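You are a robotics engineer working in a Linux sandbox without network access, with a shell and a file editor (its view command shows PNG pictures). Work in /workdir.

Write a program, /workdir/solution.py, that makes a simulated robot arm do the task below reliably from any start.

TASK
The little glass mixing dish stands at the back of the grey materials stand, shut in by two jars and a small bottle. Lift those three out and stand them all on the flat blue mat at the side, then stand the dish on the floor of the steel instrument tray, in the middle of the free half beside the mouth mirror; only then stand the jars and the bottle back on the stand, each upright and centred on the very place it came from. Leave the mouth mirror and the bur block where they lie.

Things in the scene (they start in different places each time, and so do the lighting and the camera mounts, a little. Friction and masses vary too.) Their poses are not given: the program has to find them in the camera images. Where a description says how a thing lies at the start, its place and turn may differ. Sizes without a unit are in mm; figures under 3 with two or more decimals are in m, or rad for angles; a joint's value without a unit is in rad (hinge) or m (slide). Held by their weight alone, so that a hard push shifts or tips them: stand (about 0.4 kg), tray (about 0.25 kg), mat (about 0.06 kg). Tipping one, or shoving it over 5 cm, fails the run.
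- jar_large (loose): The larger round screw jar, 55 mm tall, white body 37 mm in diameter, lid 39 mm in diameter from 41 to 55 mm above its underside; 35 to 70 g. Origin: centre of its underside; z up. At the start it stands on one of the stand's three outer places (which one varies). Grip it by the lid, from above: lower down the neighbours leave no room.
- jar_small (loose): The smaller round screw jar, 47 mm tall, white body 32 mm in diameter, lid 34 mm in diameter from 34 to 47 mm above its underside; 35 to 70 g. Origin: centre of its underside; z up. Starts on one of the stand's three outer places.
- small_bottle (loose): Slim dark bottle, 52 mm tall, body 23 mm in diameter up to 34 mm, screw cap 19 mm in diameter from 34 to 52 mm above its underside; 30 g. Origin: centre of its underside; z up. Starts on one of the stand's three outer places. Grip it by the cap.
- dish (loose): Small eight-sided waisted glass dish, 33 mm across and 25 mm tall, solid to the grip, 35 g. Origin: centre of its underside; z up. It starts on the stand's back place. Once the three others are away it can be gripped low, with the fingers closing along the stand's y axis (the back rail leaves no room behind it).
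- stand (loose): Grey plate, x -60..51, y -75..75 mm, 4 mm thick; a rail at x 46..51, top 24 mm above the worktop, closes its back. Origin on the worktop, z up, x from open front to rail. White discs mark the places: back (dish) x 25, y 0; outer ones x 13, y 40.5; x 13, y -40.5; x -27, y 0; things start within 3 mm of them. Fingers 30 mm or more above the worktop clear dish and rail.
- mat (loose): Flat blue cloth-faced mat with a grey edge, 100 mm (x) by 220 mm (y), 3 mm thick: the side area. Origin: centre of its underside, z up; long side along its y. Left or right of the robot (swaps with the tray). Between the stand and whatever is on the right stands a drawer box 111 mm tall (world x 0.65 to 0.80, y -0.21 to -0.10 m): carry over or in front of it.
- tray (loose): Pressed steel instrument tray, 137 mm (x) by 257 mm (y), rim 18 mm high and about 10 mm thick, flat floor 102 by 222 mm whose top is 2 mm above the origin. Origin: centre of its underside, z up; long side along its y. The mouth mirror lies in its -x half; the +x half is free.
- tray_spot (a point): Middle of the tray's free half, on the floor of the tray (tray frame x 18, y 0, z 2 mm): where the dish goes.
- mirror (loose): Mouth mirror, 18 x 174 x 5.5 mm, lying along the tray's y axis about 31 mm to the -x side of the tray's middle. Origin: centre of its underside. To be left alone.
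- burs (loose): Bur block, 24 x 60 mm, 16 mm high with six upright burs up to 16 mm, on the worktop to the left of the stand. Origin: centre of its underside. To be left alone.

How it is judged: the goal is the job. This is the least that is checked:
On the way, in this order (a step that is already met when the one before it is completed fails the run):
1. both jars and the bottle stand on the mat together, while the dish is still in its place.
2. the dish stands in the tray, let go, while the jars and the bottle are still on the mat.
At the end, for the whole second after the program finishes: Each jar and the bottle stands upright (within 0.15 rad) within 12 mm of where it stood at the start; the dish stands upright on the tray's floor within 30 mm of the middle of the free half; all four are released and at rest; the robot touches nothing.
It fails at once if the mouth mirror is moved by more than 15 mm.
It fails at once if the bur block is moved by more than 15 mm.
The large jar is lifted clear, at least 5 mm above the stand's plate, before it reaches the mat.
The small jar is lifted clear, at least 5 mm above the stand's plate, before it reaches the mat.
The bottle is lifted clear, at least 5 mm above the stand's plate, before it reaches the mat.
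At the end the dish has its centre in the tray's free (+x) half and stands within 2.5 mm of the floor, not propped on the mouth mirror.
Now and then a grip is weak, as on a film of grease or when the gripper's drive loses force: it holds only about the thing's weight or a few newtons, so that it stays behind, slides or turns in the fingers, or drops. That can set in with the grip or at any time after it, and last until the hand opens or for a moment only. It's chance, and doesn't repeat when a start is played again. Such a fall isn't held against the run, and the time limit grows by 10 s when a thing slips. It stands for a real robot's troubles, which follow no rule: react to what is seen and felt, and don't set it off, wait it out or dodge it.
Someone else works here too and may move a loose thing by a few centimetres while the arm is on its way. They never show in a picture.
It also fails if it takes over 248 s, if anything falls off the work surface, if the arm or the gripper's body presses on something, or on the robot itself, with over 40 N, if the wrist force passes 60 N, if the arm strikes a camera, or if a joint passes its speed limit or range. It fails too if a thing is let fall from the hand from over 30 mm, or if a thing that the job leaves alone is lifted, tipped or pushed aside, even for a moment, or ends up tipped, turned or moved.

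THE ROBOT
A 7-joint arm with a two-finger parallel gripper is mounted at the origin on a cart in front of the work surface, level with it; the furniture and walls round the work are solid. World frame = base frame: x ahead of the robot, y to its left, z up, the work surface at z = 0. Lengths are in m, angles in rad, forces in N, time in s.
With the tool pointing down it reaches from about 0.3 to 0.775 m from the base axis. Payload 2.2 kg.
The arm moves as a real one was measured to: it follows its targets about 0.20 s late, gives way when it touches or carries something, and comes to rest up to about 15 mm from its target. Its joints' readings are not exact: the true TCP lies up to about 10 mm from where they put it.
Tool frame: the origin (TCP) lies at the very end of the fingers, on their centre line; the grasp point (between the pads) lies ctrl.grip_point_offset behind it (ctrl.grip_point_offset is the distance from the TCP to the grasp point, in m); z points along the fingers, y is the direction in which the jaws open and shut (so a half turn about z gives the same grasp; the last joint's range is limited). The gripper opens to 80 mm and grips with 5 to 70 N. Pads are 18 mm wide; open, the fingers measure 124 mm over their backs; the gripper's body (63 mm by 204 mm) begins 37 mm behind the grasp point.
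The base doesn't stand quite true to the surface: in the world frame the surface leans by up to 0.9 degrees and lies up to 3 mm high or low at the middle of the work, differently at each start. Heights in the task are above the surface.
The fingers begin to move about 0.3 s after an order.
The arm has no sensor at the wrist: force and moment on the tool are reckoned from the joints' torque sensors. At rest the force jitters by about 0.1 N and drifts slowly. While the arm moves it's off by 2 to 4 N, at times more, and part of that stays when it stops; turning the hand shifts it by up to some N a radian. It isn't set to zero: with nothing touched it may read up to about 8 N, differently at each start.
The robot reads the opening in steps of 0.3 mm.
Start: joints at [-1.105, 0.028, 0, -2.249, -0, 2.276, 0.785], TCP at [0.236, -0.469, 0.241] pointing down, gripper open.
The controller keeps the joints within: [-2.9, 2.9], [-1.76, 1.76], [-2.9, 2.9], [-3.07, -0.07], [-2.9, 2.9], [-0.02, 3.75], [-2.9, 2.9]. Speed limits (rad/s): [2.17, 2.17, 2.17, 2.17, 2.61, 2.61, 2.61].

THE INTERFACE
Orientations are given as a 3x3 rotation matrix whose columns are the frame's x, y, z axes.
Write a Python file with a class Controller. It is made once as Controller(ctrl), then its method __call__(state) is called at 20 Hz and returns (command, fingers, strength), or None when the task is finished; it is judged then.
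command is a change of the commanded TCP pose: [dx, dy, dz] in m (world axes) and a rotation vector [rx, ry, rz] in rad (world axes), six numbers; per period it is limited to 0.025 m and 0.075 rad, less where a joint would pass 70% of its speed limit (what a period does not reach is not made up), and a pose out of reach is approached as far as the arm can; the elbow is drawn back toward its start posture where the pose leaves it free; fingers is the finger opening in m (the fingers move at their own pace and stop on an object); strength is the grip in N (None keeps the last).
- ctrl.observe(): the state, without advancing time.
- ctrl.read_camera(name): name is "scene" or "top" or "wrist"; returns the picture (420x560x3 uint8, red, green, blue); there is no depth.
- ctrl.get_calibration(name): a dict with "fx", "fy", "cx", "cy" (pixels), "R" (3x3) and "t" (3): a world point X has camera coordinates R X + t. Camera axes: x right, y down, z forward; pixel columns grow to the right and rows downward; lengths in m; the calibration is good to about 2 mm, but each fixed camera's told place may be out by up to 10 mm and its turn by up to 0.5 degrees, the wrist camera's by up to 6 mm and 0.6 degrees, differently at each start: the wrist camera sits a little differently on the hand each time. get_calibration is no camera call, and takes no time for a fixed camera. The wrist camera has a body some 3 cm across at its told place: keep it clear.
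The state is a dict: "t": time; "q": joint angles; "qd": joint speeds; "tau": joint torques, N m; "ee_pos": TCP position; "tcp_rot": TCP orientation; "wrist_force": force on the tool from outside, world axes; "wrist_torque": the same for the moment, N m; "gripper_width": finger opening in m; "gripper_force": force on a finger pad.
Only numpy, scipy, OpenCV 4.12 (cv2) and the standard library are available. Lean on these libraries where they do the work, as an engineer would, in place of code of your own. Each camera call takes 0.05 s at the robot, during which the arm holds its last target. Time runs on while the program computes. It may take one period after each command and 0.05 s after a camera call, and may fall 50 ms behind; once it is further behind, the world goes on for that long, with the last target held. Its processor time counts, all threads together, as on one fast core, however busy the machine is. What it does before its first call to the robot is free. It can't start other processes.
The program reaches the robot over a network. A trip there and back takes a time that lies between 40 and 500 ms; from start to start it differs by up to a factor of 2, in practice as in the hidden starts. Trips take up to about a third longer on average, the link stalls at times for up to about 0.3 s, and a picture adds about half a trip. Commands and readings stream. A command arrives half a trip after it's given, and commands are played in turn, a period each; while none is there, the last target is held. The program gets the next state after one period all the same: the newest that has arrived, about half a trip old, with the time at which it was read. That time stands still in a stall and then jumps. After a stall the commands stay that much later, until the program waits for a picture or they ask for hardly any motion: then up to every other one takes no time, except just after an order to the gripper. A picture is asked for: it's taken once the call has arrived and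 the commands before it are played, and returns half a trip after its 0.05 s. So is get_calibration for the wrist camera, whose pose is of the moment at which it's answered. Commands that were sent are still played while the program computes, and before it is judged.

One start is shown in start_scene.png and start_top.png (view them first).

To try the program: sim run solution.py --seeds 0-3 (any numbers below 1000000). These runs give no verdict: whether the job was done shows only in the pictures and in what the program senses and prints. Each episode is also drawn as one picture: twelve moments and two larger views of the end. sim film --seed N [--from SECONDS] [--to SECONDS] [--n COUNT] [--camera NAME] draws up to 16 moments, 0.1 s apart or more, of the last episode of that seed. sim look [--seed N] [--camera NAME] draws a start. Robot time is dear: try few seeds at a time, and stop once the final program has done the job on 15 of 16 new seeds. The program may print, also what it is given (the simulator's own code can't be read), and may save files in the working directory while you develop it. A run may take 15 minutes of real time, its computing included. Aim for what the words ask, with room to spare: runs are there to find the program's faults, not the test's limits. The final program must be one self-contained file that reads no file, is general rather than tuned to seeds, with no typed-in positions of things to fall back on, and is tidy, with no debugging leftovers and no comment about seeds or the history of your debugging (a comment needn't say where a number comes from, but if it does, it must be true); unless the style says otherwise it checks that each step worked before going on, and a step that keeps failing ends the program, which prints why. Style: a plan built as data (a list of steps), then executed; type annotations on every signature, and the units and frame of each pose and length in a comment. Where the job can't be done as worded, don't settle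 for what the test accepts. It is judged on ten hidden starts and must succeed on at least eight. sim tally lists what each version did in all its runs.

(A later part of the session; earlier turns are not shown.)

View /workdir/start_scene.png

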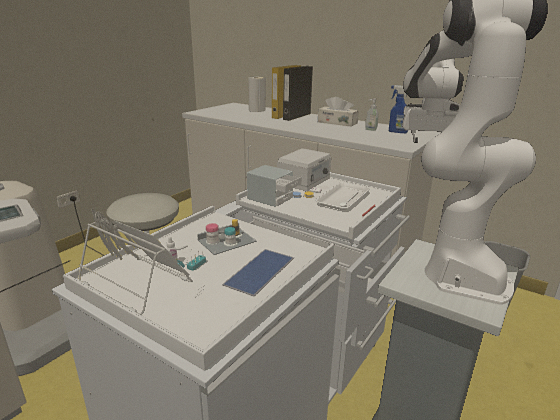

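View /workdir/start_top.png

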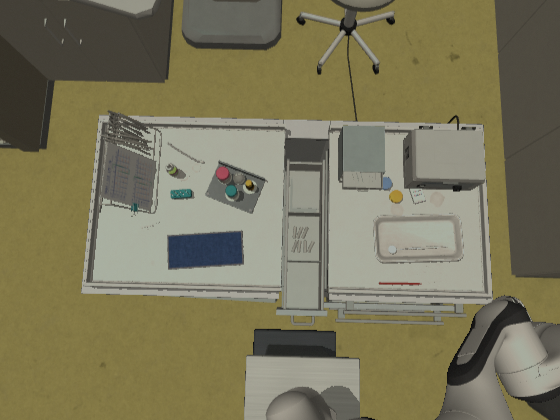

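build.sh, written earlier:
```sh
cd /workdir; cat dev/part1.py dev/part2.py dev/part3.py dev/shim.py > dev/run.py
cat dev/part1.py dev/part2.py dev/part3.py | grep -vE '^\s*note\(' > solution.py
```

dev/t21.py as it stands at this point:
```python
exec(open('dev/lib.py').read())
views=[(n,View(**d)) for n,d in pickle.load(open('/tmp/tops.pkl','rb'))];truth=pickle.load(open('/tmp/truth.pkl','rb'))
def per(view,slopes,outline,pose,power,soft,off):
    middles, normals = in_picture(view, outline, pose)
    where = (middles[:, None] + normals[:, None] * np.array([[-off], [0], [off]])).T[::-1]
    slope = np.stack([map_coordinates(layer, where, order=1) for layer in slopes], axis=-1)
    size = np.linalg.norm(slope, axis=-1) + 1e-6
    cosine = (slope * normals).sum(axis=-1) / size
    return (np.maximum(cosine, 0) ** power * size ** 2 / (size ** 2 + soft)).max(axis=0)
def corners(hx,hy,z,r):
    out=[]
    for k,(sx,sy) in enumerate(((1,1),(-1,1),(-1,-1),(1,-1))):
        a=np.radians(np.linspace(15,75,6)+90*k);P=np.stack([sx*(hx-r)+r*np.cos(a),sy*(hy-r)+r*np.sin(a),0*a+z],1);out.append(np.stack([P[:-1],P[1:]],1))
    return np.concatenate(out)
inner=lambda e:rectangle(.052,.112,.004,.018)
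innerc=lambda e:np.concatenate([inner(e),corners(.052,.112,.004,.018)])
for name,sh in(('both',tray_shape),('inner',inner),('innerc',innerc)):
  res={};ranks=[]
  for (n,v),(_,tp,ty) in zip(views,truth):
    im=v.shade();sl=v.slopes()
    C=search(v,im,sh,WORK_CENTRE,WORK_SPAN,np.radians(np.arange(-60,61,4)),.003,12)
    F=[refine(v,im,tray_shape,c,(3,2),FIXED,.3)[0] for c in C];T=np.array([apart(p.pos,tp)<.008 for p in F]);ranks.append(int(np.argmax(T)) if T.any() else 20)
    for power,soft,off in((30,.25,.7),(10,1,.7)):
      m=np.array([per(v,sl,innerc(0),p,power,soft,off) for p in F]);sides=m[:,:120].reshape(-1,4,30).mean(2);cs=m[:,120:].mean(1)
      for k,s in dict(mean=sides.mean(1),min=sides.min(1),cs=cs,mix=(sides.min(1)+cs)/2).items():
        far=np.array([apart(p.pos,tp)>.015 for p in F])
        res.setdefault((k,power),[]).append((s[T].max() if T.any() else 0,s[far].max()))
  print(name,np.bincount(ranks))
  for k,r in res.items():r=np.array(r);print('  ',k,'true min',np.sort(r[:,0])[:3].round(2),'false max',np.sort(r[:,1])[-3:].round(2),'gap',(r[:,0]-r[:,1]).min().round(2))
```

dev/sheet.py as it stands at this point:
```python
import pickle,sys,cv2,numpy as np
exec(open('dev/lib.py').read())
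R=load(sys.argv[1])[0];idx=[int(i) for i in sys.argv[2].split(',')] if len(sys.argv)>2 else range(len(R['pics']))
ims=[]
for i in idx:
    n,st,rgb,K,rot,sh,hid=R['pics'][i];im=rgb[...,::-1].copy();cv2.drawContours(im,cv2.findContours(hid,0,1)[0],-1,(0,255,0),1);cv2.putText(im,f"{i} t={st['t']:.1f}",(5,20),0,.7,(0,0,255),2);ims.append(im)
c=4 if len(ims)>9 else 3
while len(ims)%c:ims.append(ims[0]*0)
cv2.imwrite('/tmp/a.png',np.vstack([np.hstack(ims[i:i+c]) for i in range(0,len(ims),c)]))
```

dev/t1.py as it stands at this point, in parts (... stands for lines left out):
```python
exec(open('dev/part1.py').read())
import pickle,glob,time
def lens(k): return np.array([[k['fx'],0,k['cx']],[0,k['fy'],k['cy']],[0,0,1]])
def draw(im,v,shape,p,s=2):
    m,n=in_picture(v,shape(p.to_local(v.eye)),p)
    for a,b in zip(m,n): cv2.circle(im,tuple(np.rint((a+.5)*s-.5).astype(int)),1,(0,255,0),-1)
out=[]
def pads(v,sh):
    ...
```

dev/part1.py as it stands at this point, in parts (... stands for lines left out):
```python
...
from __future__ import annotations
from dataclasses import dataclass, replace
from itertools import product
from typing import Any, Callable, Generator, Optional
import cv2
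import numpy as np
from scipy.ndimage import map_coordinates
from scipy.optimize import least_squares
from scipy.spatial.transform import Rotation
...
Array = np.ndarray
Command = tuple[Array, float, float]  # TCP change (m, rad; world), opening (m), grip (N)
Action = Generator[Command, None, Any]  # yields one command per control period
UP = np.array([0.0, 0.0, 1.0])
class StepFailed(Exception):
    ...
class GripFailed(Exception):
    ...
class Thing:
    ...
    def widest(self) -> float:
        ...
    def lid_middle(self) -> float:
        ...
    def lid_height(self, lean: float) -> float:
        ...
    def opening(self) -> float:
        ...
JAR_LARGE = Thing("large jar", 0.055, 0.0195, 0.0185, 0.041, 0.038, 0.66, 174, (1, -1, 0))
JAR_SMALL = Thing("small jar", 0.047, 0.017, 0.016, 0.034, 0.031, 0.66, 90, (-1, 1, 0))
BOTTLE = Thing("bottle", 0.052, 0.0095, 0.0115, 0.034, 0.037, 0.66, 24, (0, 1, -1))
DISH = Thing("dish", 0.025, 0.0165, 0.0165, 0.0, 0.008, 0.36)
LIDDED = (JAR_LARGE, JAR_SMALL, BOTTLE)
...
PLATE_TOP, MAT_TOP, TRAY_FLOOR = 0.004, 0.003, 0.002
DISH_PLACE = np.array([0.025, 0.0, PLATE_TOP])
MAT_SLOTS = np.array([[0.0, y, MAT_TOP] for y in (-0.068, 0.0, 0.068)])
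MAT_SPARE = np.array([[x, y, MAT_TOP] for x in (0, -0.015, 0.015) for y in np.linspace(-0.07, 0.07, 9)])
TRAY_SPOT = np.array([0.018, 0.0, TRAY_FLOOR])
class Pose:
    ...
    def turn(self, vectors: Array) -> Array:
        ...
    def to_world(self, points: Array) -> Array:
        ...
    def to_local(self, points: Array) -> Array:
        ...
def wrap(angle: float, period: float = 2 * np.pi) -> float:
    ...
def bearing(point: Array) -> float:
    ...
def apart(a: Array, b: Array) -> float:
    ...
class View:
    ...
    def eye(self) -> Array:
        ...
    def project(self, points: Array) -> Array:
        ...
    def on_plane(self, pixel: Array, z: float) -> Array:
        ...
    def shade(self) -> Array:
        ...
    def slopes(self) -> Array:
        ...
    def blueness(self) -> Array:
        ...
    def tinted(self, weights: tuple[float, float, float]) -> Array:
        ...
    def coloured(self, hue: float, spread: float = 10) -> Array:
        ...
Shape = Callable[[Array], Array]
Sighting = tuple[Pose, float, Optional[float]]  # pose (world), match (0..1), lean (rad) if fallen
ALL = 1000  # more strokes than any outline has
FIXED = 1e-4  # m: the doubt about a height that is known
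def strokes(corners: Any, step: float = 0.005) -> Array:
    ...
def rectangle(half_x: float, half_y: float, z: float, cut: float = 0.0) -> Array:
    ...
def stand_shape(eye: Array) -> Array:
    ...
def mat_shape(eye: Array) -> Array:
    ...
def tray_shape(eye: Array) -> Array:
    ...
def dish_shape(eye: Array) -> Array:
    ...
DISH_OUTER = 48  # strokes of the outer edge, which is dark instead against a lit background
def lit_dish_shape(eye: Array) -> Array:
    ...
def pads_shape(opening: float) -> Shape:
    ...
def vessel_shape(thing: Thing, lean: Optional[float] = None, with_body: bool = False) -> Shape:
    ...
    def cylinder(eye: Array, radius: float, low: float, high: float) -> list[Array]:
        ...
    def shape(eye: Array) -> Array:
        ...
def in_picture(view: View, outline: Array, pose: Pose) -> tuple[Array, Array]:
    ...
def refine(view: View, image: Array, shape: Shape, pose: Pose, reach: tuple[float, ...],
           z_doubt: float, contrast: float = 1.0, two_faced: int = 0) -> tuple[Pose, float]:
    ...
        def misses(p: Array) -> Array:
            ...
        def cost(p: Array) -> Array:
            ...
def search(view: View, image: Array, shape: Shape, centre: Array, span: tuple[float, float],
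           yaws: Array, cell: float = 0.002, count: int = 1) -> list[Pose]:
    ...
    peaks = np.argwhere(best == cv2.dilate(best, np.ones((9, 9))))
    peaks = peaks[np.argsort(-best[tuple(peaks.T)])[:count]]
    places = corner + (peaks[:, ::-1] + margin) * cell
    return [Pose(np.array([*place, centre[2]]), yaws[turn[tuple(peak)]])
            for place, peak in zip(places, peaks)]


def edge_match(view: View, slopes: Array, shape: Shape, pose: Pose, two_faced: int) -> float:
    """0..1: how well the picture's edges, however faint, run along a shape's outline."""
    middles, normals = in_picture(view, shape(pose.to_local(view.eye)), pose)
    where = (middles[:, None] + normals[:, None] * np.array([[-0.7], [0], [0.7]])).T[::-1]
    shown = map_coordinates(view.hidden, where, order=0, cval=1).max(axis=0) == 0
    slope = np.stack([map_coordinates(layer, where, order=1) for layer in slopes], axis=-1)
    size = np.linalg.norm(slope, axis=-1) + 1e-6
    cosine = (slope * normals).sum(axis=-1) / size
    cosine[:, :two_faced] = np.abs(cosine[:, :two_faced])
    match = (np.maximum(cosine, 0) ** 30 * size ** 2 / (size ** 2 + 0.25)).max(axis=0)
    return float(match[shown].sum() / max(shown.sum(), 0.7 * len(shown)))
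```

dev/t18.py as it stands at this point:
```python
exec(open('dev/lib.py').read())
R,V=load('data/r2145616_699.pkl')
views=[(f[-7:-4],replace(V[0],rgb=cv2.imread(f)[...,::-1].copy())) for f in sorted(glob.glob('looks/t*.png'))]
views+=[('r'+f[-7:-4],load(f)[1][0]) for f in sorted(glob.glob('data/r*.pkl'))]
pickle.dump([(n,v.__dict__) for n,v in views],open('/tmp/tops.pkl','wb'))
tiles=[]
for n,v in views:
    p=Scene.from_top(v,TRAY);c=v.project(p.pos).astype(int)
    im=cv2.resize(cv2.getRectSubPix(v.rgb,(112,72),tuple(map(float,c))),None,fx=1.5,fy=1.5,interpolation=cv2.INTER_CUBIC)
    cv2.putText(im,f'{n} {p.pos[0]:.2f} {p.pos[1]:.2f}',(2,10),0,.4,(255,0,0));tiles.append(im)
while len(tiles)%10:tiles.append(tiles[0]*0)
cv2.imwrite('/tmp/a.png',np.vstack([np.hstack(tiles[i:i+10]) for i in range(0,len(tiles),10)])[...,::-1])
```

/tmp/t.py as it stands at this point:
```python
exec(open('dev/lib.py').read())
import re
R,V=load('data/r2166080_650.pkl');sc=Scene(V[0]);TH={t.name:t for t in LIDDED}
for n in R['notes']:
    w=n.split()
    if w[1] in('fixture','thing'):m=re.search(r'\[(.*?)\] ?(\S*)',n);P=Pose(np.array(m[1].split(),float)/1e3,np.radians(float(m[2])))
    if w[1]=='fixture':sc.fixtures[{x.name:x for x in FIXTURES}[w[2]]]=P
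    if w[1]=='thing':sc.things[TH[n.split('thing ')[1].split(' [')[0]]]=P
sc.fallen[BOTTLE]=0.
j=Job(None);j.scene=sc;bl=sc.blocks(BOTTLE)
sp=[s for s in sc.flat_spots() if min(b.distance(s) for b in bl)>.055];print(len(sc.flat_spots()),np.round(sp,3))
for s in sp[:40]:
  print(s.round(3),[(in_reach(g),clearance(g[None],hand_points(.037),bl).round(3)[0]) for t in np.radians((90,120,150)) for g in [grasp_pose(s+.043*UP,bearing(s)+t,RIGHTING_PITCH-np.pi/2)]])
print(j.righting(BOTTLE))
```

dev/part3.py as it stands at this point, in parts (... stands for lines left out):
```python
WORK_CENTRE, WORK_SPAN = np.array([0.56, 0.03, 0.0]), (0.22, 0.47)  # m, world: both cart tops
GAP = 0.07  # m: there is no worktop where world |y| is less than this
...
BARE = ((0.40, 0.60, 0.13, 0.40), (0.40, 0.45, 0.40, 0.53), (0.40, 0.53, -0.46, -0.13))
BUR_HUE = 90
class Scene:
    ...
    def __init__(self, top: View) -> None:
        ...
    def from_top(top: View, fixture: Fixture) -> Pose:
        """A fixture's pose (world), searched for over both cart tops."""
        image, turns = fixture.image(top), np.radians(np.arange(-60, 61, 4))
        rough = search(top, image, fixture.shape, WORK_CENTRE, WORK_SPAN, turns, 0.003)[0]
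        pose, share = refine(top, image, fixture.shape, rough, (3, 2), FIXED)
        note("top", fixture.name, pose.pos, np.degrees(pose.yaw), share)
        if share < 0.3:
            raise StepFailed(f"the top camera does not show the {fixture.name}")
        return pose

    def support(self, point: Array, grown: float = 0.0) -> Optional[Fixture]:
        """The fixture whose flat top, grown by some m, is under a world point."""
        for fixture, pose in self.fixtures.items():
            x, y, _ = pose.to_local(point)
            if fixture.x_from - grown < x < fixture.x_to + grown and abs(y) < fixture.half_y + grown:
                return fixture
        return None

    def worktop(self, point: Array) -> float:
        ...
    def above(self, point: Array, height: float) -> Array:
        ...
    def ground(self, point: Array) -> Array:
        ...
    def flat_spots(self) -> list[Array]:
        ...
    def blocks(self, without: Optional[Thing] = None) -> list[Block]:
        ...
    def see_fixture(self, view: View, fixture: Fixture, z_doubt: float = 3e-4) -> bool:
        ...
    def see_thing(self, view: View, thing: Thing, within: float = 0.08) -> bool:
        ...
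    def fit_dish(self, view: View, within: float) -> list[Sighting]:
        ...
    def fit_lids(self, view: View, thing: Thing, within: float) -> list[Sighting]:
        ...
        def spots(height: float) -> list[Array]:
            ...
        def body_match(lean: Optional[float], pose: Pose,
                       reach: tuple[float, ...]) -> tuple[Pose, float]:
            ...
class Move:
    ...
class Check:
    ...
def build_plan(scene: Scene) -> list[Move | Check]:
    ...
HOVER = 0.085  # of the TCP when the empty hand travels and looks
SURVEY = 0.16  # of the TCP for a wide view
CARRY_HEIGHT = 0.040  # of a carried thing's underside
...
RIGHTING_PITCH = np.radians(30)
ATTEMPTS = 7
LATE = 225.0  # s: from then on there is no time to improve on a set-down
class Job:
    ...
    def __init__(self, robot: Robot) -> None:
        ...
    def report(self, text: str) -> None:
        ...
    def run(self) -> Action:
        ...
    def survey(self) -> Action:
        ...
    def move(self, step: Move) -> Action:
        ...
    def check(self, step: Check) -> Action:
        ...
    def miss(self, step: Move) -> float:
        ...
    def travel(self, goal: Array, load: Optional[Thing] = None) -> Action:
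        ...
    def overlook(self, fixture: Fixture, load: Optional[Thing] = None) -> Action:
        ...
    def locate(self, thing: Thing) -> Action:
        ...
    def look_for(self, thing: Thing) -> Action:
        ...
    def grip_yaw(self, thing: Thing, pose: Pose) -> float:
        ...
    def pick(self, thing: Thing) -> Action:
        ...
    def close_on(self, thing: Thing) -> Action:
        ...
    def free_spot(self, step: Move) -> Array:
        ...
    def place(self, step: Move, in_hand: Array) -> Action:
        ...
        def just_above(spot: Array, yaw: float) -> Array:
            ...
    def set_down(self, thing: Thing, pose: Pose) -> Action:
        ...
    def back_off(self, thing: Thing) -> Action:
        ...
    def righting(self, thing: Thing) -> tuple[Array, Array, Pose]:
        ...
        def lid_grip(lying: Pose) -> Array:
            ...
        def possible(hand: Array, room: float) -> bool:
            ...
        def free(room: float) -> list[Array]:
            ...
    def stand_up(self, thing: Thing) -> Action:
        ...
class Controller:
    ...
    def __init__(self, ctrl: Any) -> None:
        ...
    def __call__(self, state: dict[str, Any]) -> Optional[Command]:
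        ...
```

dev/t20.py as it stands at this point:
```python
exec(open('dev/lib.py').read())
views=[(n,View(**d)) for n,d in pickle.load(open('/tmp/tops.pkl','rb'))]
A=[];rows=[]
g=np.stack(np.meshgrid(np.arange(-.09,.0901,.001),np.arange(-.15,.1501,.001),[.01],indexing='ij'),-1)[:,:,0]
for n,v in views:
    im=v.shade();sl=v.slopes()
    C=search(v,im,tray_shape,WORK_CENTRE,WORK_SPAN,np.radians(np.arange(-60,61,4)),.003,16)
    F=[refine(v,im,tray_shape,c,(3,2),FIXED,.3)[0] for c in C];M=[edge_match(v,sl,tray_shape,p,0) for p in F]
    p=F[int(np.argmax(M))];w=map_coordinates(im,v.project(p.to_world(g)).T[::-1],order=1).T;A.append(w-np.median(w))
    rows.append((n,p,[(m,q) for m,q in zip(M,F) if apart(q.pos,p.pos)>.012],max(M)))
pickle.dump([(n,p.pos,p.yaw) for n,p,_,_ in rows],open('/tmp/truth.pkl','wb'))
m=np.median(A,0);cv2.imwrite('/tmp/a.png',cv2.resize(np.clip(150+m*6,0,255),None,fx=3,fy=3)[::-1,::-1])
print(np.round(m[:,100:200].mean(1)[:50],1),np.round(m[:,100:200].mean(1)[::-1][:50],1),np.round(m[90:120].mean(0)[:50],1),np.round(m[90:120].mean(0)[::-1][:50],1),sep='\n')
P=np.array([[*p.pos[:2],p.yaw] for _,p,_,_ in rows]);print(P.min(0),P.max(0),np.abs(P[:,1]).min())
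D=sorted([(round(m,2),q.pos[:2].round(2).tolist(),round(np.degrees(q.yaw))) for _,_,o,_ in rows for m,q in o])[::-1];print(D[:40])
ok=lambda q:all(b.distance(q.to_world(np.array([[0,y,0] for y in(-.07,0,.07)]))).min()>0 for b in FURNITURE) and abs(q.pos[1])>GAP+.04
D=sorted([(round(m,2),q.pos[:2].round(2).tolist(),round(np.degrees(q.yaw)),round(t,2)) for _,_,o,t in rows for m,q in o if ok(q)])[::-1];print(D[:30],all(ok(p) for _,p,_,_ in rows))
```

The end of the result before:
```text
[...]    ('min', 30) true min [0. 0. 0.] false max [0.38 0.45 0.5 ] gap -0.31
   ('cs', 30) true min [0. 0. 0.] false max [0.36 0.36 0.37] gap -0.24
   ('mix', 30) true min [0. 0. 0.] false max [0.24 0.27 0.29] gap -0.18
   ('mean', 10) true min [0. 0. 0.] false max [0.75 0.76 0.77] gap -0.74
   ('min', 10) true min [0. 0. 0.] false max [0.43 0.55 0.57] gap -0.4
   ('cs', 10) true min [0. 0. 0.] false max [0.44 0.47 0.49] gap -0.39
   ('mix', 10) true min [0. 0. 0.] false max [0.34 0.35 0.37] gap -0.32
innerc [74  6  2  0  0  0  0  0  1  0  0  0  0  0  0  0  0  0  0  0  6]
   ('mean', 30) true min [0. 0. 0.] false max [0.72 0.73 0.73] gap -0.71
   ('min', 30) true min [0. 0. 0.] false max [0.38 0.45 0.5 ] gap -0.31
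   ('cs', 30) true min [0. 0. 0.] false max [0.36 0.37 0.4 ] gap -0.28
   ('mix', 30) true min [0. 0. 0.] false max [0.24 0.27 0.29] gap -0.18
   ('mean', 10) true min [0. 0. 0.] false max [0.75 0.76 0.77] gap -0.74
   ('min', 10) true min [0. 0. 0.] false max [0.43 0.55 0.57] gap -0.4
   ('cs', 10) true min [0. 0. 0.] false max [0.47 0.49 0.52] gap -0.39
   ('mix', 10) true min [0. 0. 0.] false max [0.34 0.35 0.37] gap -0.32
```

```bash
cd /workdir && cat > dev/t22.py <<'E'
exec(open('dev/t21.py').read().split("for name,sh in")[0])
import os
if not os.path.exists('/tmp/cands.pkl'):
    out=[]
    for n,v in views:
        im=v.shade();C=search(v,im,tray_shape,WORK_CENTRE,WORK_SPAN,np.radians(np.arange(-60,61,4)),.003,20)
        out.append([(p.pos,p.yaw) for c in C for p in[refine(v,im,tray_shape,c,(3,2),FIXED,.3)[0]]])
    pickle.dump(out,open('/tmp/cands.pkl','wb'))
CA=pickle.load(open('/tmp/cands.pkl','rb'));X=[];tiles=[]
floor=np.array([[x,y,.002] for x in np.arange(-.015,.04,.003) for y in np.arange(-.1,.1001,.003)])
for (n,v),(_,tp,ty),C in zip(views,truth,CA):
    sl=v.slopes();mag=np.hypot(*sl);row=[]
    for pos,yaw in C:
        p=Pose(pos,yaw);m=per(v,sl,tray_shape(0),p,30,.25,.7).reshape(2,4,30).mean(2)
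        busy=(map_coordinates(mag,v.project(p.to_world(floor)).T[::-1],order=1)>2).mean()
        row.append((apart(pos,tp),m.mean(),m.mean(0).min(),m.max(0).min(),busy,per(v,sl,innerc(0),p,10,1,.7)[120:].mean()))
    X.append(np.array(row))
    p=Pose(tp,ty);m=per(v,sl,tray_shape(0),p,30,.25,.7).reshape(2,4,30).mean(2)
    if m.mean(0).min()<.3:
        c=v.project(p.pos).astype(int);big=cv2.resize(v.rgb,None,fx=4,fy=4,interpolation=cv2.INTER_CUBIC);draw(big,v,tray_shape,p,4)
        tiles.append(cv2.getRectSubPix(big,(448,300),tuple(map(float,c*4))));print(n,m.round(2).tolist())
for name,w in dict(mean=(1,0,0,0,0),minside=(0,1,0,0,0),mm=(0,0,1,0,0),a=(1,0,0,-1,0),a2=(1,0,0,-2,0),b=(1,.5,0,-2,0),c=(1,0,.5,-2,0),d=(1,0,.5,-2,.5),e=(1,0,0,-2,.5)).items():
    r=np.array([((x[:,1:]@w)[x[:,0]<.008].max(),(x[:,1:]@w)[x[:,0]>.015].max()) for x in X]);print(name,np.sort(r[:,0])[:3].round(2),np.sort(r[:,1])[-3:].round(2),np.sort(r[:,0]-r[:,1])[:4].round(2))
while len(tiles)%4:tiles.append(tiles[0]*0)
cv2.imwrite('/tmp/a.png',np.vstack([np.hstack(tiles[i:i+4]) for i in range(0,len(tiles),4)])[...,::-1])
E
python3 dev/t22.py
```

View /tmp/a.png

```text
207 [[0.98, 0.99, 0.18, 0.6], [0.91, 0.88, 0.21, 0.24]]
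223 [[0.99, 0.82, 0.15, 0.98], [0.93, 0.0, 0.44, 0.95]]
224 [[0.99, 0.99, 0.59, 0.91], [0.91, 0.87, 0.0, 0.38]]
t23 [[0.97, 0.79, 0.02, 0.93], [0.82, 0.07, 0.45, 0.79]]
244 [[0.99, 0.12, 0.0, 0.98], [0.89, 0.79, 0.42, 0.94]]
t27 [[0.99, 0.82, 0.16, 0.99], [0.81, 0.9, 0.34, 0.8]]
t31 [[0.99, 0.91, 0.0, 0.98], [0.89, 0.87, 0.52, 0.84]]
t33 [[0.96, 0.56, 0.98, 1.0], [0.85, 0.01, 0.93, 0.94]]
mean [0.6  0.62 0.62] [0.63 0.64 0.64] [0.02 0.04 0.05 0.06]
minside [0.19 0.21 0.24] [0.28 0.39 0.52] [-0.13  0.04  0.08  0.09]
mm [0.21 0.34 0.42] [0.49 0.52 0.57] [-0.    0.01  0.15  0.18]
a [0.4  0.43 0.51] [0.57 0.58 0.61] [0.03 0.08 0.1  0.1 ]
a2 [0.15 0.2  0.37] [0.57 0.58 0.61] [-0.18 -0.1   0.05  0.1 ]
b [0.32 0.36 0.64] [0.58 0.61 0.64] [-0.06  0.09  0.2   0.22]
c [0.42 0.42 0.68] [0.59 0.61 0.74] [0.04 0.15 0.21 0.33]
d [0.55 0.74 0.94] [0.69 0.71 0.83] [0.15 0.26 0.39 0.47]
e [0.27 0.52 0.7 ] [0.67 0.67 0.68] [-0.1   0.04  0.12  0.26]
```

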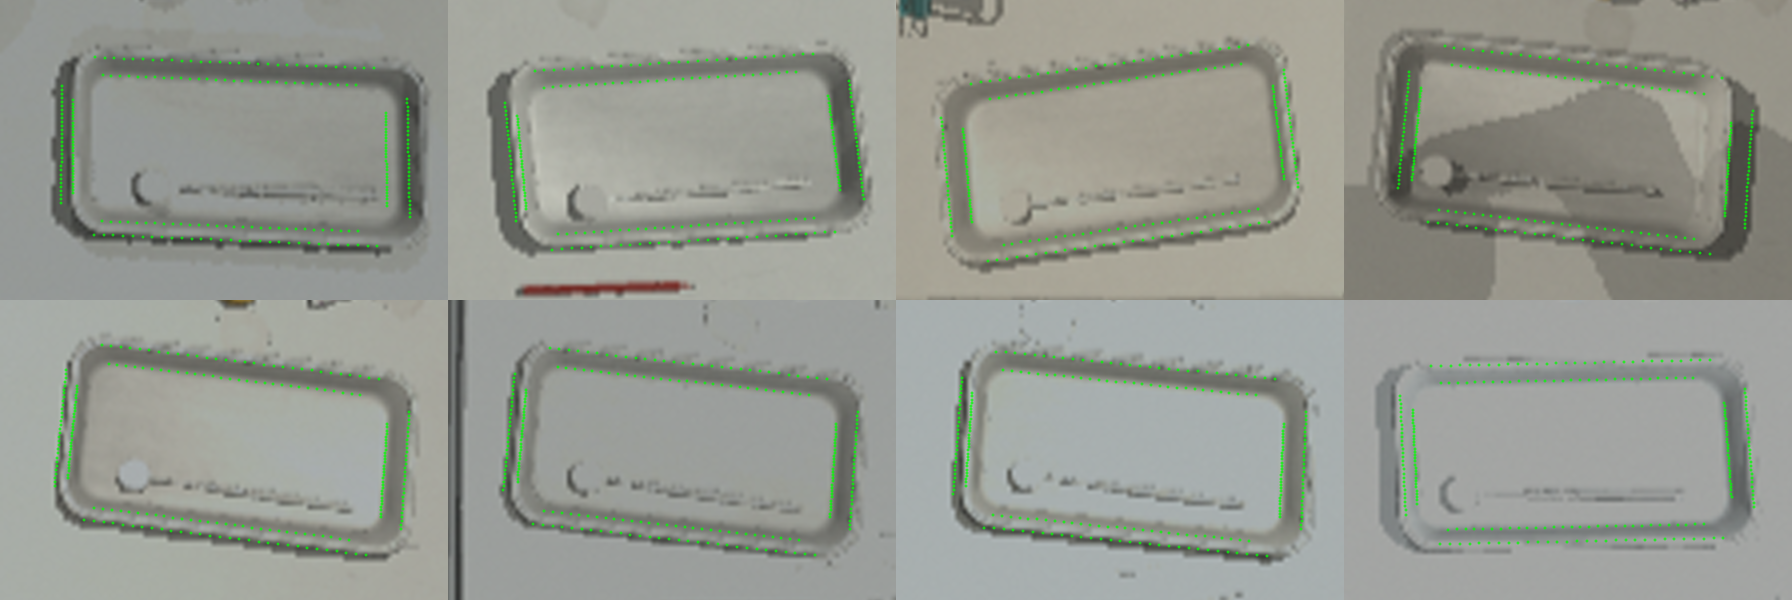

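```bash
cd /workdir && python3 - <<'E'
def sub(f,a,b):
    s=open(f).read();assert s.count(a)==1,(f,a,s.count(a));open(f,'w').write(s.replace(a,b))
f='dev/part1.py'
s=open(f).read();a=s.index('def edge_match(')
s=s[:a]+'''def stroke_matches(view: View, slopes: Array, outline: Array, pose: Pose,
                   two_faced: int = 0) -> tuple[Array, Array]:
    """Per stroke: how well an edge, however faint, runs along it (0..1), and if it is in view."""
    middles, normals = in_picture(view, outline, pose)
    where = (middles[:, None] + normals[:, None] * np.array([[-0.7], [0], [0.7]])).T[::-1]
    shown = map_coordinates(view.hidden, where, order=0, cval=1).max(axis=0) == 0
    slope = np.stack([map_coordinates(layer, where, order=1) for layer in slopes], axis=-1)
    size = np.linalg.norm(slope, axis=-1) + 1e-6
    cosine = (slope * normals).sum(axis=-1) / size
    cosine[:, :two_faced] = np.abs(cosine[:, :two_faced])
    return (np.maximum(cosine, 0) ** 30 * size ** 2 / (size ** 2 + 0.25)).max(axis=0), shown


def edge_match(view: View, slopes: Array, shape: Shape, pose: Pose, two_faced: int) -> float:
    """0..1: how well the picture's edges run along a shape's outline."""
    match, shown = stroke_matches(view, slopes, shape(pose.to_local(view.eye)), pose, two_faced)
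    return float(match[shown].sum() / max(shown.sum(), 0.7 * len(shown)))


def tray_likeness(view: View, slopes: Array, pose: Pose) -> float:
    """Tells the faint tray from the carts' stronger edges: four walls, round corners, a bare floor."""
    walls, _ = stroke_matches(view, slopes, tray_shape(view.eye), pose)
    weakest_wall = walls.reshape(2, 4, -1).mean(axis=2).max(axis=0).min()
    angles = np.radians(np.linspace(15, 75, 6) + np.arange(0, 360, 90)[:, None])
    arcs = np.stack([np.cos(angles), np.sin(angles), np.ones_like(angles)], axis=-1)
    arcs = arcs * (0.018, 0.018, 0) + np.sign(arcs) * (0.034, 0.094, 0.004)
    corners, _ = stroke_matches(view, slopes, np.concatenate([strokes(arc) for arc in arcs]), pose)
    floor = np.mgrid[-0.015:0.04:0.003, -0.1:0.1:0.003, TRAY_FLOOR:1:1].reshape(3, -1).T
    edges = map_coordinates(np.hypot(*slopes), view.project(pose.to_world(floor)).T[::-1], order=1) > 2
    return float(walls.mean() + 0.5 * weakest_wall + 0.7 * corners.mean() - 1.5 * edges.mean())
'''
open(f,'w').write(s)
E
cat > dev/t23.py <<'E'
exec(open('dev/t21.py').read().split("for name,sh in")[0])
CA=pickle.load(open('/tmp/cands.pkl','rb'));r=[]
for (n,v),(_,tp,ty),C in zip(views,truth,CA):
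    sl=v.slopes();S=np.array([tray_likeness(v,sl,Pose(*c)) for c in C]);d=np.array([apart(c[0],tp) for c in C])
    r.append((S[d<.015].max(),S[d>.015].max()))
r=np.array(r);print(np.sort(r[:,0])[:8].round(2),np.sort(r[:,1])[-8:].round(2),np.sort(r[:,0]-r[:,1])[:8].round(2))
import re
for f in sorted(glob.glob('data/r*.pkl')):
    R,V=load(f);top=None
    for n in R['notes']:
        w=n.split()
        if w[1]=='PIC':pic=int(w[2])
        if w[1]=='top' and w[2]=='tray' or w[1]=='fixture' and w[2]=='tray':
            m=re.search(r'\[(.*?)\] ?(\S*)',n);P=Pose(np.array(m[1].split(),float)/1e3,np.radians(float(m[2])));v=V[pic]
            sh=np.array(np.gradient(cv2.GaussianBlur(v.shade(),(0,0),2)))[::-1]
            print(f[-7:-4],w[1],pic,P.pos.round(3),round(v.eye[2],2),round(edge_match(v,v.slopes(),tray_shape,P,0),2),round(edge_match(v,sh*3,tray_shape,P,0),2),round(tray_likeness(v,v.slopes(),P),2),n.split('share')[-1] if w[1]!='top' else '')
E
python3 dev/t23.py
```

```text
[0.69 0.84 0.91 1.12 1.15 1.2  1.2  1.21] [0.63 0.63 0.63 0.64 0.64 0.64 0.67 0.8 ] [0.25 0.38 0.39 0.54 0.58 0.64 0.68 0.7 ]
868 fixture 2 [0.502 0.256 0.008] 0.26 0.56 0.82 1.41  [0.64, 0.75]
868 fixture 22 [0.5   0.257 0.007] 0.14 0.41 0.43 0.7  [0.57, 0.59]
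868 fixture 23 [0.502 0.262 0.007] 0.18 0.52 0.75 0.85  [0.74, 0.69]
906 fixture 1 [ 0.497 -0.229  0.006] 0.26 0.84 0.85 1.64  [0.25, 0.75]
906 fixture 29 [ 0.496 -0.227  0.006] 0.14 0.7 0.68 0.94  [0.57, 0.57]
906 fixture 30 [ 0.496 -0.228  0.006] 0.18 0.67 0.67 1.04  [0.58, 0.56]
318 fixture 1 [ 0.469 -0.325  0.003] 0.26 0.83 0.86 1.58  [0.35, 0.69]
318 fixture 20 [ 0.469 -0.322  0.003] 0.14 0.7 0.75 0.96  [0.54, 0.54]
318 fixture 21 [ 0.468 -0.324  0.004] 0.18 0.8 0.82 1.1  [0.78, 0.78]
699 fixture 1 [ 0.488 -0.338 -0.002] 0.26 0.61 0.68 0.9  [0.59, 0.62]
699 fixture 20 [ 0.488 -0.336 -0.001] 0.14 0.39 0.44 0.48  [0.35, 0.28]
699 fixture 21 [ 0.49  -0.339 -0.001] 0.17 0.45 0.53 0.6  [0.48, 0.47]
725 top 0 [ 0.446 -0.341 -0.   ] 1.32 0.77 0.69 1.58 
725 fixture 1 [ 0.455 -0.351  0.001] 0.25 0.51 0.6 0.86  [0.79, 0.82]
725 fixture 20 [ 0.462 -0.351  0.002] 0.14 0.66 0.71 0.83  [0.75, 0.75]
725 fixture 21 [ 0.461 -0.351  0.001] 0.18 0.7 0.72 0.96  [0.86, 0.87]
319 top 0 [ 0.488 -0.329  0.   ] 1.36 0.77 0.89 1.21 
319 fixture 2 [ 0.493 -0.352  0.   ] 0.25 0.79 0.85 1.55  [0.45, 0.87]
319 fixture 21 [ 0.493 -0.35   0.002] 0.14 0.62 0.69 0.79  [0.68, 0.68]
319 fixture 22 [ 0.493 -0.351  0.002] 0.18 0.75 0.81 1.13  [0.89, 0.89]
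319 fixture 42 [ 0.493 -0.352  0.   ] 0.25 0.8 0.84 1.51  [0.93, 0.93]
851 top 0 [ 0.499 -0.236 -0.   ] 1.36 0.81 0.83 1.9 
851 fixture 2 [ 0.506 -0.247 -0.002] 0.25 0.72 0.8 1.15  [0.82, 0.87]
851 fixture 21 [ 0.503 -0.242 -0.001] 0.13 0.53 0.59 0.36  [0.49, 0.5]
851 fixture 22 [ 0.505 -0.25   0.004] 0.24 0.86 0.89 1.68  [0.9, 0.9]
851 fixture 23 [ 0.504 -0.249  0.004] 0.14 0.71 0.74 0.92  [0.76, 0.76]
851 fixture 24 [ 0.503 -0.249  0.004] 0.18 0.77 0.8 1.14  [0.84, 0.83]
851 fixture 45 [ 0.505 -0.25   0.004] 0.25 0.86 0.88 1.64  [0.87, 0.87]
820 top 0 [ 0.476 -0.317 -0.   ] 1.34 0.84 0.82 1.92 
820 fixture 2 [ 0.473 -0.33   0.   ] 0.25 0.79 0.8 1.56  [0.71, 0.84]
820 fixture 24 [ 0.472 -0.326  0.   ] 0.14 0.64 0.66 0.81  [0.69, 0.68]
820 fixture 25 [ 0.472 -0.329  0.001] 0.17 0.74 0.76 1.11  [0.81, 0.81]
820 fixture 46 [ 0.474 -0.329 -0.   ] 0.25 0.79 0.83 1.51  [0.84, 0.84]
725 top 0 [ 0.446 -0.341 -0.   ] 1.32 0.77 0.69 1.58 
725 fixture 1 [ 0.461 -0.352  0.001] 0.25 0.65 0.69 1.14  [0.72, 0.82, 0.56, 0.53]
955 top 0 [ 0.449  0.338 -0.   ] 1.33 0.84 0.88 1.93 
955 fixture 4 [ 0.459  0.331 -0.   ] 0.25 0.65 0.68 1.04  [0.75, 0.75, 0.33, 0.5]
816 top 0 [ 0.459  0.272 -0.   ] 1.33 0.88 0.92 1.94 
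816 fixture 3 [ 0.467  0.269 -0.   ] 0.25 0.87 0.89 1.75  [0.9, 0.88, 0.33, 0.47]
795 top 0 [ 0.459  0.272 -0.   ] 1.33 0.88 0.92 1.94 
795 fixture 3 [ 0.467  0.269 -0.   ] 0.25 0.87 0.89 1.75  [0.89, 0.88, 0.33, 0.47]
980 top 0 [ 0.437 -0.307 -0.   ] 1.36 0.78 0.75 1.85 
980 fixture 1 [ 0.446 -0.305  0.006] 0.25 0.78 0.79 1.51  [0.9, 0.86, 0.41, 0.5]
650 top 0 [ 0.437 -0.307 -0.   ] 1.36 0.78 0.75 1.85 
650 fixture 1 [ 0.446 -0.305  0.006] 0.25 0.78 0.79 1.51  [0.9, 0.86, 0.41, 0.51]
846 top 0 [ 0.468  0.253 -0.   ] 1.33 0.92 0.8 1.98 
846 fixture 3 [0.481 0.248 0.004] 0.25 0.71 0.82 1.29  [0.94, 0.79, 0.55, 0.42]
933 top 0 [ 0.6   -0.395  0.   ] 1.36 0.64 0.59 0.63 
933 fixture 2 [ 0.581 -0.416 -0.014] 0.25 0.44 0.55 0.42  [0.25, 0.37, 0.42, 0.4]
933 fixture 3 [ 0.598 -0.409 -0.005] 0.25 0.58 0.59 0.56  [0.46, 0.56, 0.47, 0.32]
```

```bash
cd /workdir && python3 - <<'E'
f='dev/part3.py'
s=open(f).read();a=s.index('        rough = search(top, image, fixture.shape, WORK_CENTRE');b=s.index('    def support(')
s=s[:a]+'''        starts = search(top, image, fixture.shape, WORK_CENTRE, WORK_SPAN, turns, 0.003,
                        30 if fixture is TRAY else 3)
        fits = [refine(top, image, fixture.shape, start, (3, 2), FIXED, fixture.contrast)
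                for start in starts if abs(start.pos[1]) > GAP
                and all(block.distance(start.pos) > -0.02 for block in FURNITURE)]
        if fixture is TRAY:
            slopes = top.slopes()
            fits = [(pose, tray_likeness(top, slopes, pose)) for pose, _ in fits]
        pose, match = max(fits, key=lambda fit: fit[1], default=(None, 0))
        note("top", fixture.name, pose.pos, np.degrees(pose.yaw), match)
        if match < 0.4:
            raise StepFailed(f"the top camera does not show the {fixture.name}")
        return pose

'''+s[b:]
open(f,'w').write(s)
E
sh dev/build.sh
cat > dev/t24.py <<'E'
exec(open('dev/lib.py').read())
views=[(n,View(**d)) for n,d in pickle.load(open('/tmp/tops.pkl','rb'))];truth=pickle.load(open('/tmp/truth.pkl','rb'))
tiles=[];M=[];T=[]
def note(*a):M.append(a[-1])
for (n,v),(_,tp,ty) in zip(views,truth):
    t=time.process_time();sc=Scene(v);T.append(time.process_time()-t)
    if apart(sc.fixtures[TRAY].pos,tp)>.008:print(n,'tray off',apart(sc.fixtures[TRAY].pos,tp))
    m=sc.fixtures[MAT];c=v.rgb[tuple(v.project(m.pos).astype(int)[::-1])].astype(int)
    if c[2]<1.5*c[0]:print(n,'mat colour',c)
    big=cv2.resize(v.rgb,None,fx=2,fy=2,interpolation=cv2.INTER_CUBIC);p=sc.fixtures[STAND];draw(big,v,stand_shape,p)
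    for th,col in zip(LIDDED,((255,255,255),(255,0,0),(0,0,255))):cv2.circle(big,tuple(((v.project(sc.things[th].pos+th.height*UP)+.5)*2-.5).round().astype(int)),2,col,-1)
    im=cv2.getRectSubPix(big,(150,120),tuple(map(float,v.project(p.pos)*2)));cv2.putText(im,n,(2,10),0,.4,(255,0,0));tiles.append(im)
print(np.array(M).reshape(-1,3).min(0),np.mean(T))
while len(tiles)%11:tiles.append(tiles[0]*0)
cv2.imwrite('/tmp/a.png',np.vstack([np.hstack(tiles[i:i+11]) for i in range(0,len(tiles),11)])[...,::-1])
E
python3 dev/t24.py
```

View /tmp/a.png

```text
206 mat colour [55 65 82]
212 mat colour [51 58 72]
224 mat colour [55 61 75]
[0.75833333 0.75       0.69088503] 0.7743151508876404
```

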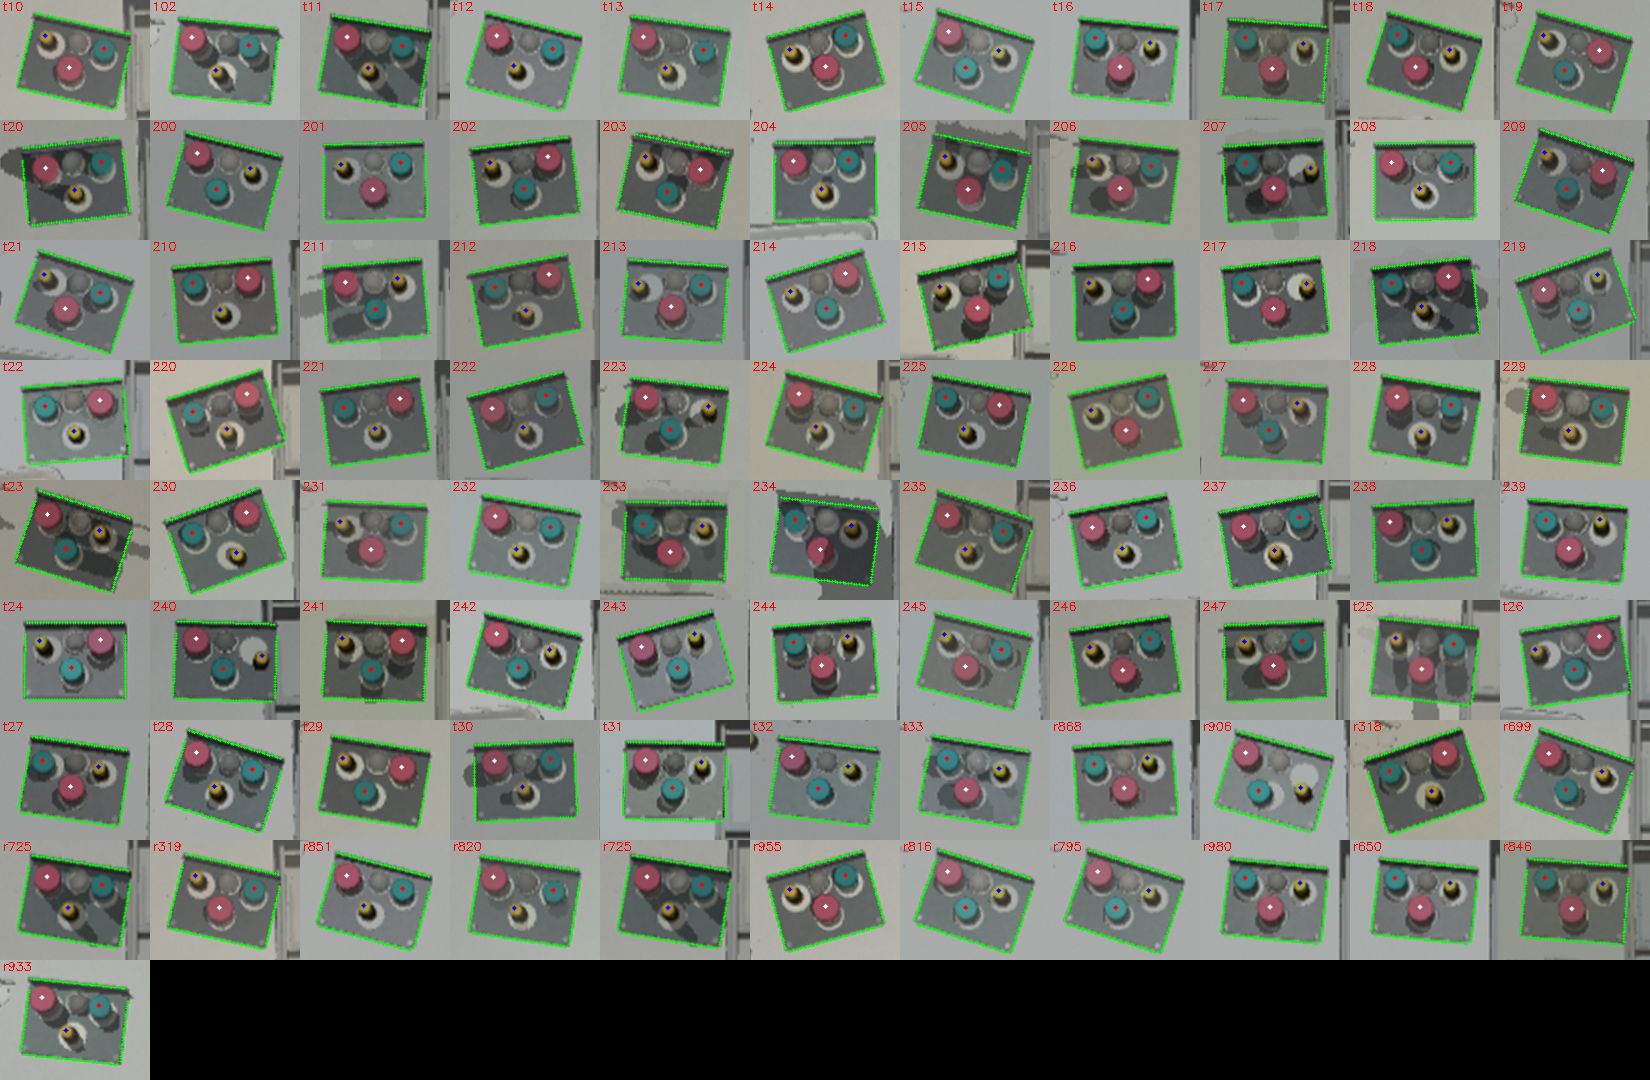

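```bash
cd /workdir && (cat dev/run.py; echo "def build_plan(scene): return []") > dev/survey.py && sim run dev/survey.py --seeds 102,234,23,207,223,218 | grep -v "printed\|drawn"; for f in $(ls -t data/r*.txt | head -6); do echo $f; grep -h "top \|fixture\|thing\|home" $f | cut -c1-150; done
```

```text
seed 102: ran (13.64 s, 1.34 s of it while the program computed)
  peaks (forces smoothed over 0.04 s; joint_speed as a share of its limit): {'wrist_N': 2.86, 'joint_speed': 0.39}; upsets: ['mat was moved 26 mm at 7.5 s']
    saved data/r2177187_725
     12.0 s  done
seed 234: ran (13.37 s, 1.34 s of it while the program computed)
  peaks (forces smoothed over 0.04 s; joint_speed as a share of its limit): {'wrist_N': 1.63, 'joint_speed': 0.37}; upsets: ['mat was moved 15 mm at 7.6 s']
    saved data/r2177183_853
     11.7 s  done
seed 23: ran (13.67 s, 1.32 s of it while the program computed)
  peaks (forces smoothed over 0.04 s; joint_speed as a share of its limit): {'wrist_N': 1.9, 'joint_speed': 0.36}; upsets: ['mat was moved 27 mm at 6.7 s']
    saved data/r2177193_028
     12.0 s  done
seed 207: ran (12.83 s, 1.31 s of it while the program computed)
  peaks (forces smoothed over 0.04 s; joint_speed as a share of its limit): {'wrist_N': 1.62, 'joint_speed': 0.38}; upsets: ['mat was moved 16 mm at 7.2 s']
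    saved data/r2177192_177
     11.1 s  done
seed 223: ran (14.32 s, 1.35 s of it while the program computed)
  peaks (forces smoothed over 0.04 s; joint_speed as a share of its limit): {'wrist_N': 2.68, 'joint_speed': 0.41}; upsets: ['mat was moved 23 mm at 7.3 s']
    saved data/r2177298_958
     12.6 s  done
seed 218: ran (13.57 s, 1.41 s of it while the program computed)
  peaks (forces smoothed over 0.04 s; joint_speed as a share of its limit): {'wrist_N': 1.61, 'joint_speed': 0.45}; upsets: ['mat was moved 30 mm at 6.9 s']
    saved data/r2177302_292
     11.9 s  done
6 run
data/r2177302_292.txt
0.62 top stand [639.9 175.6  -0. ] 5.51 0.99
0.62 top mat [421.5 239.6   0. ] -0.27 1.00
0.62 top tray [ 476.1 -327.6   -0. ] -6.53 1.86
4.90 fixture tray [ 484.  -331.     4.4] -5.50 moved [ 7.8 -3.4  4.4] share [0.93, 0.93, 0.62, 0.61]
9.54 fixture mat [448.6 217.    3.6] 0.68 moved [ 27.1 -22.6   3.6] share [0.0, 1.0, 0.42, 0.32]
11.89 fixture stand [654.6 177.2   2.3] 6.32 moved [14.7  1.6  2.3] share [0.38, 0.93, 0.53, 0.53]
11.89 thing large jar [672.3 138.7   6.3] -13.67 moved [-4.6 -0.2 -0. ] share 1.00 
11.89 thing small jar [664.3 221.2   6.3] 17.52 moved [-4.1 -0.7 -0. ] share 1.00 
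11.89 thing bottle [628.1 177.2   6.3] -22.36 moved [-4.8 -1.  -0. ] share 0.95 
11.89 home large jar [ 13.4 -40.2   4. ] [-4.6  0.3 -0. ]
11.89 home small jar [14.4 42.7  4. ] [-4.2 -0.3 -0. ]
11.89 home bottle [-26.4   2.9   4. ] [-4.9 -0.5 -0. ]
data/r2177298_958.txt
0.78 top stand [662.8 214.4  -0. ] -7.80 0.99
0.78 top mat [460.7 291.1  -0. ] 7.17 1.00
0.78 top tray [ 466.3 -322.4   -0. ] 3.20 1.38
5.20 fixture tray [ 467.1 -345.4    0. ] 3.24 moved [  0.7 -23.    0. ] share [0.55, 0.78, 0.4, 0.29]
10.35 fixture mat [488.6 279.4   0.8] 7.59 moved [ 27.9 -11.8   0.8] share [0.0, 0.99, 0.13, 0.25]
12.62 fixture stand [669.5 200.3   3. ] -7.16 moved [  6.7 -14.1   3. ] share [0.51, 0.82, 0.44, 0.38]
12.62 thing large jar [686.1 238.7   7. ] 7.19 moved [-3.8  0.5 -0. ] share 1.00 
12.62 thing small jar [639.8 202.4   7. ] -17.93 moved [-3.   1.1 -0. ] share 1.00 
12.62 thing bottle [671.4 146.5   7. ] 8.10 moved [-4.2  0.4 -0. ] share 1.00 
12.62 home large jar [11.8 40.2  4. ] [-3.8  0.  -0. ]
12.62 home small jar [-29.8  -1.6   4. ] [-3.1  0.7 -0. ]
12.62 home bottle [  8.6 -53.1   4. ] [-4.2 -0.1 -0. ]
data/r2177193_028.txt
0.62 top stand [631.7 191.8  -0. ] -15.81 0.97
0.62 top mat [435.6 290.   -0. ] -3.03 1.00
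0.62 top tray [ 484.3 -253.5   -0. ] -4.74 0.70
4.95 fixture tray [ 491.2 -232.5   -0.4] -3.74 moved [ 6.9 21.  -0.4] share [0.62, 0.81, 0.63, 0.55]
9.70 fixture mat [462.1 314.3   3.7] -1.54 moved [26.5 24.3  3.7] share [0.0, 1.0, 0.19, 0.2]
11.99 fixture stand [639.6 197.    4.7] -14.53 moved [7.9 5.1 4.7] share [0.74, 0.88, 0.51, 0.48]
11.99 thing large jar [661.4 233.8   8.7] -7.71 moved [-2.5  0.1 -0. ] share 1.00 
11.99 thing small jar [613.7 205.2   8.7] 13.27 moved [-2.   0.3 -0. ] share 1.00 
11.99 thing bottle [640.3 157.4   8.7] -10.71 moved [-3.2 -0.8 -0. ] share 0.95 
11.99 home large jar [11.9 41.2  4. ] [-2.5 -0.5 -0. ]
11.99 home small jar [-27.1   1.5   4. ] [-2.  -0.2 -0. ]
11.99 home bottle [ 10.6 -38.1   4. ] [-2.9 -1.6 -0. ]
data/r2177183_853.txt
0.44 top stand [640.5 158.9  -0. ] -8.27 0.74
0.44 top mat [436.2 269.1   0. ] 6.04 1.00
0.44 top tray [ 473.9 -341.1    0. ] -6.27 0.87
5.32 fixture tray [ 477.1 -356.1   -1.6] -4.87 moved [  3.2 -15.   -1.6] share [0.6, 0.78, 0.75, 0.54]
9.63 fixture mat [457.6 271.1   8.2] 7.26 moved [21.4  2.1  8.2] share [0.4, 1.0, 0.43, 0.25]
11.73 fixture stand [647.8 162.1   4.6] -7.53 moved [7.2 3.2 4.6] share [0.87, 0.89, 0.45, 0.42]
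11.73 thing large jar [618.7 165.6   8.6] 8.83 moved [-2.2  1.5 -0. ] share 1.00 
11.73 thing small jar [665.6 203.6   8.6] -8.78 moved [-1.6  2.6 -0. ] share 1.00 
11.73 thing bottle [654.6 121.4   8.6] 10.91 moved [-1.9  0.8 -0. ] share 1.00 
11.73 home large jar [-29.2  -0.4   4. ] [-2.4  1.2 -0. ]
11.73 home small jar [12.3 43.5  4. ] [-1.9  2.4 -0. ]
11.73 home bottle [ 12.1 -39.5   4. ] [-2.   0.5 -0. ]
data/r2177187_725.txt
0.42 top stand [658.1 223.6   0. ] -8.00 1.00
0.42 top mat [481.  300.5   0. ] -2.59 1.00
0.42 top tray [ 486.9 -318.4   -0. ] 1.91 1.67
5.38 fixture tray [ 478.5 -333.4   -3.8] 2.17 moved [ -8.4 -15.   -3.8] share [0.47, 0.83, 0.45, 0.4]
9.93 fixture mat [455.8 302.    2.5] -1.62 moved [-25.2   1.5   2.5] share [0.37, 1.0, 0.0, 0.0]
12.02 fixture stand [659.  215.7   2.8] -7.18 moved [ 1.  -8.   2.8] share [0.94, 0.94, 0.47, 0.45]
12.02 thing large jar [676.4 256.1   6.8] 14.34 moved [-4.6 -0.7 -0. ] share 1.00 
12.02 thing small jar [664.6 174.3   6.8] -14.83 moved [-4.2 -0.4 -0. ] share 1.00 
12.02 thing bottle [628.5 221.5   6.8] -17.64 moved [-4.4 -1.1  0. ] share 1.00 
12.02 home large jar [12.2 42.3  4. ] [-4.4 -1.2 -0. ]
12.02 home small jar [ 10.7 -40.3   4. ] [-4.1 -0.9 -0. ]
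12.02 home bottle [-31.   2.   4.] [-4.3 -1.6  0. ]
data/r2177192_177.txt
0.77 top stand [627.6 155.6  -0. ] 3.43 0.97
0.77 top mat [449.9 241.3  -0. ] 1.80 1.00
0.77 top tray [ 477.  -327.2   -0. ] -2.63 1.65
5.31 fixture tray [ 486.4 -329.6    5. ] -2.53 moved [ 9.4 -2.4  5. ] share [0.92, 0.87, 0.58, 0.4]
8.75 fixture mat [483.8 248.9   7.1] 2.06 moved [33.9  7.6  7.1] share [0.17, 1.0, 0.32, 0.15]
11.14 fixture stand [643.5 159.3  -5. ] 3.51 moved [16.   3.7 -5. ] share [0.33, 0.8, 0.49, 0.45]
11.14 thing large jar [615.6 153.8  -1. ] 1.22 moved [-3.1 -3.3  0. ] share 1.00 
11.14 thing small jar [657.2 197.3  -1. ] 0.47 moved [-0.8 -1.1  0. ] share 1.00 
11.14 thing bottle [647.9  98.   -1. ] -14.65 moved [-1.9 -5.8  0. ] share 1.00 
11.14 home large jar [-28.2  -3.7   4. ] [-3.3 -3.1  0. ]
11.14 home small jar [16.  37.2  4. ] [-0.9 -1.1  0. ]
11.14 home bottle [  0.6 -61.4   4. ] [-2.2 -5.6  0. ]
```

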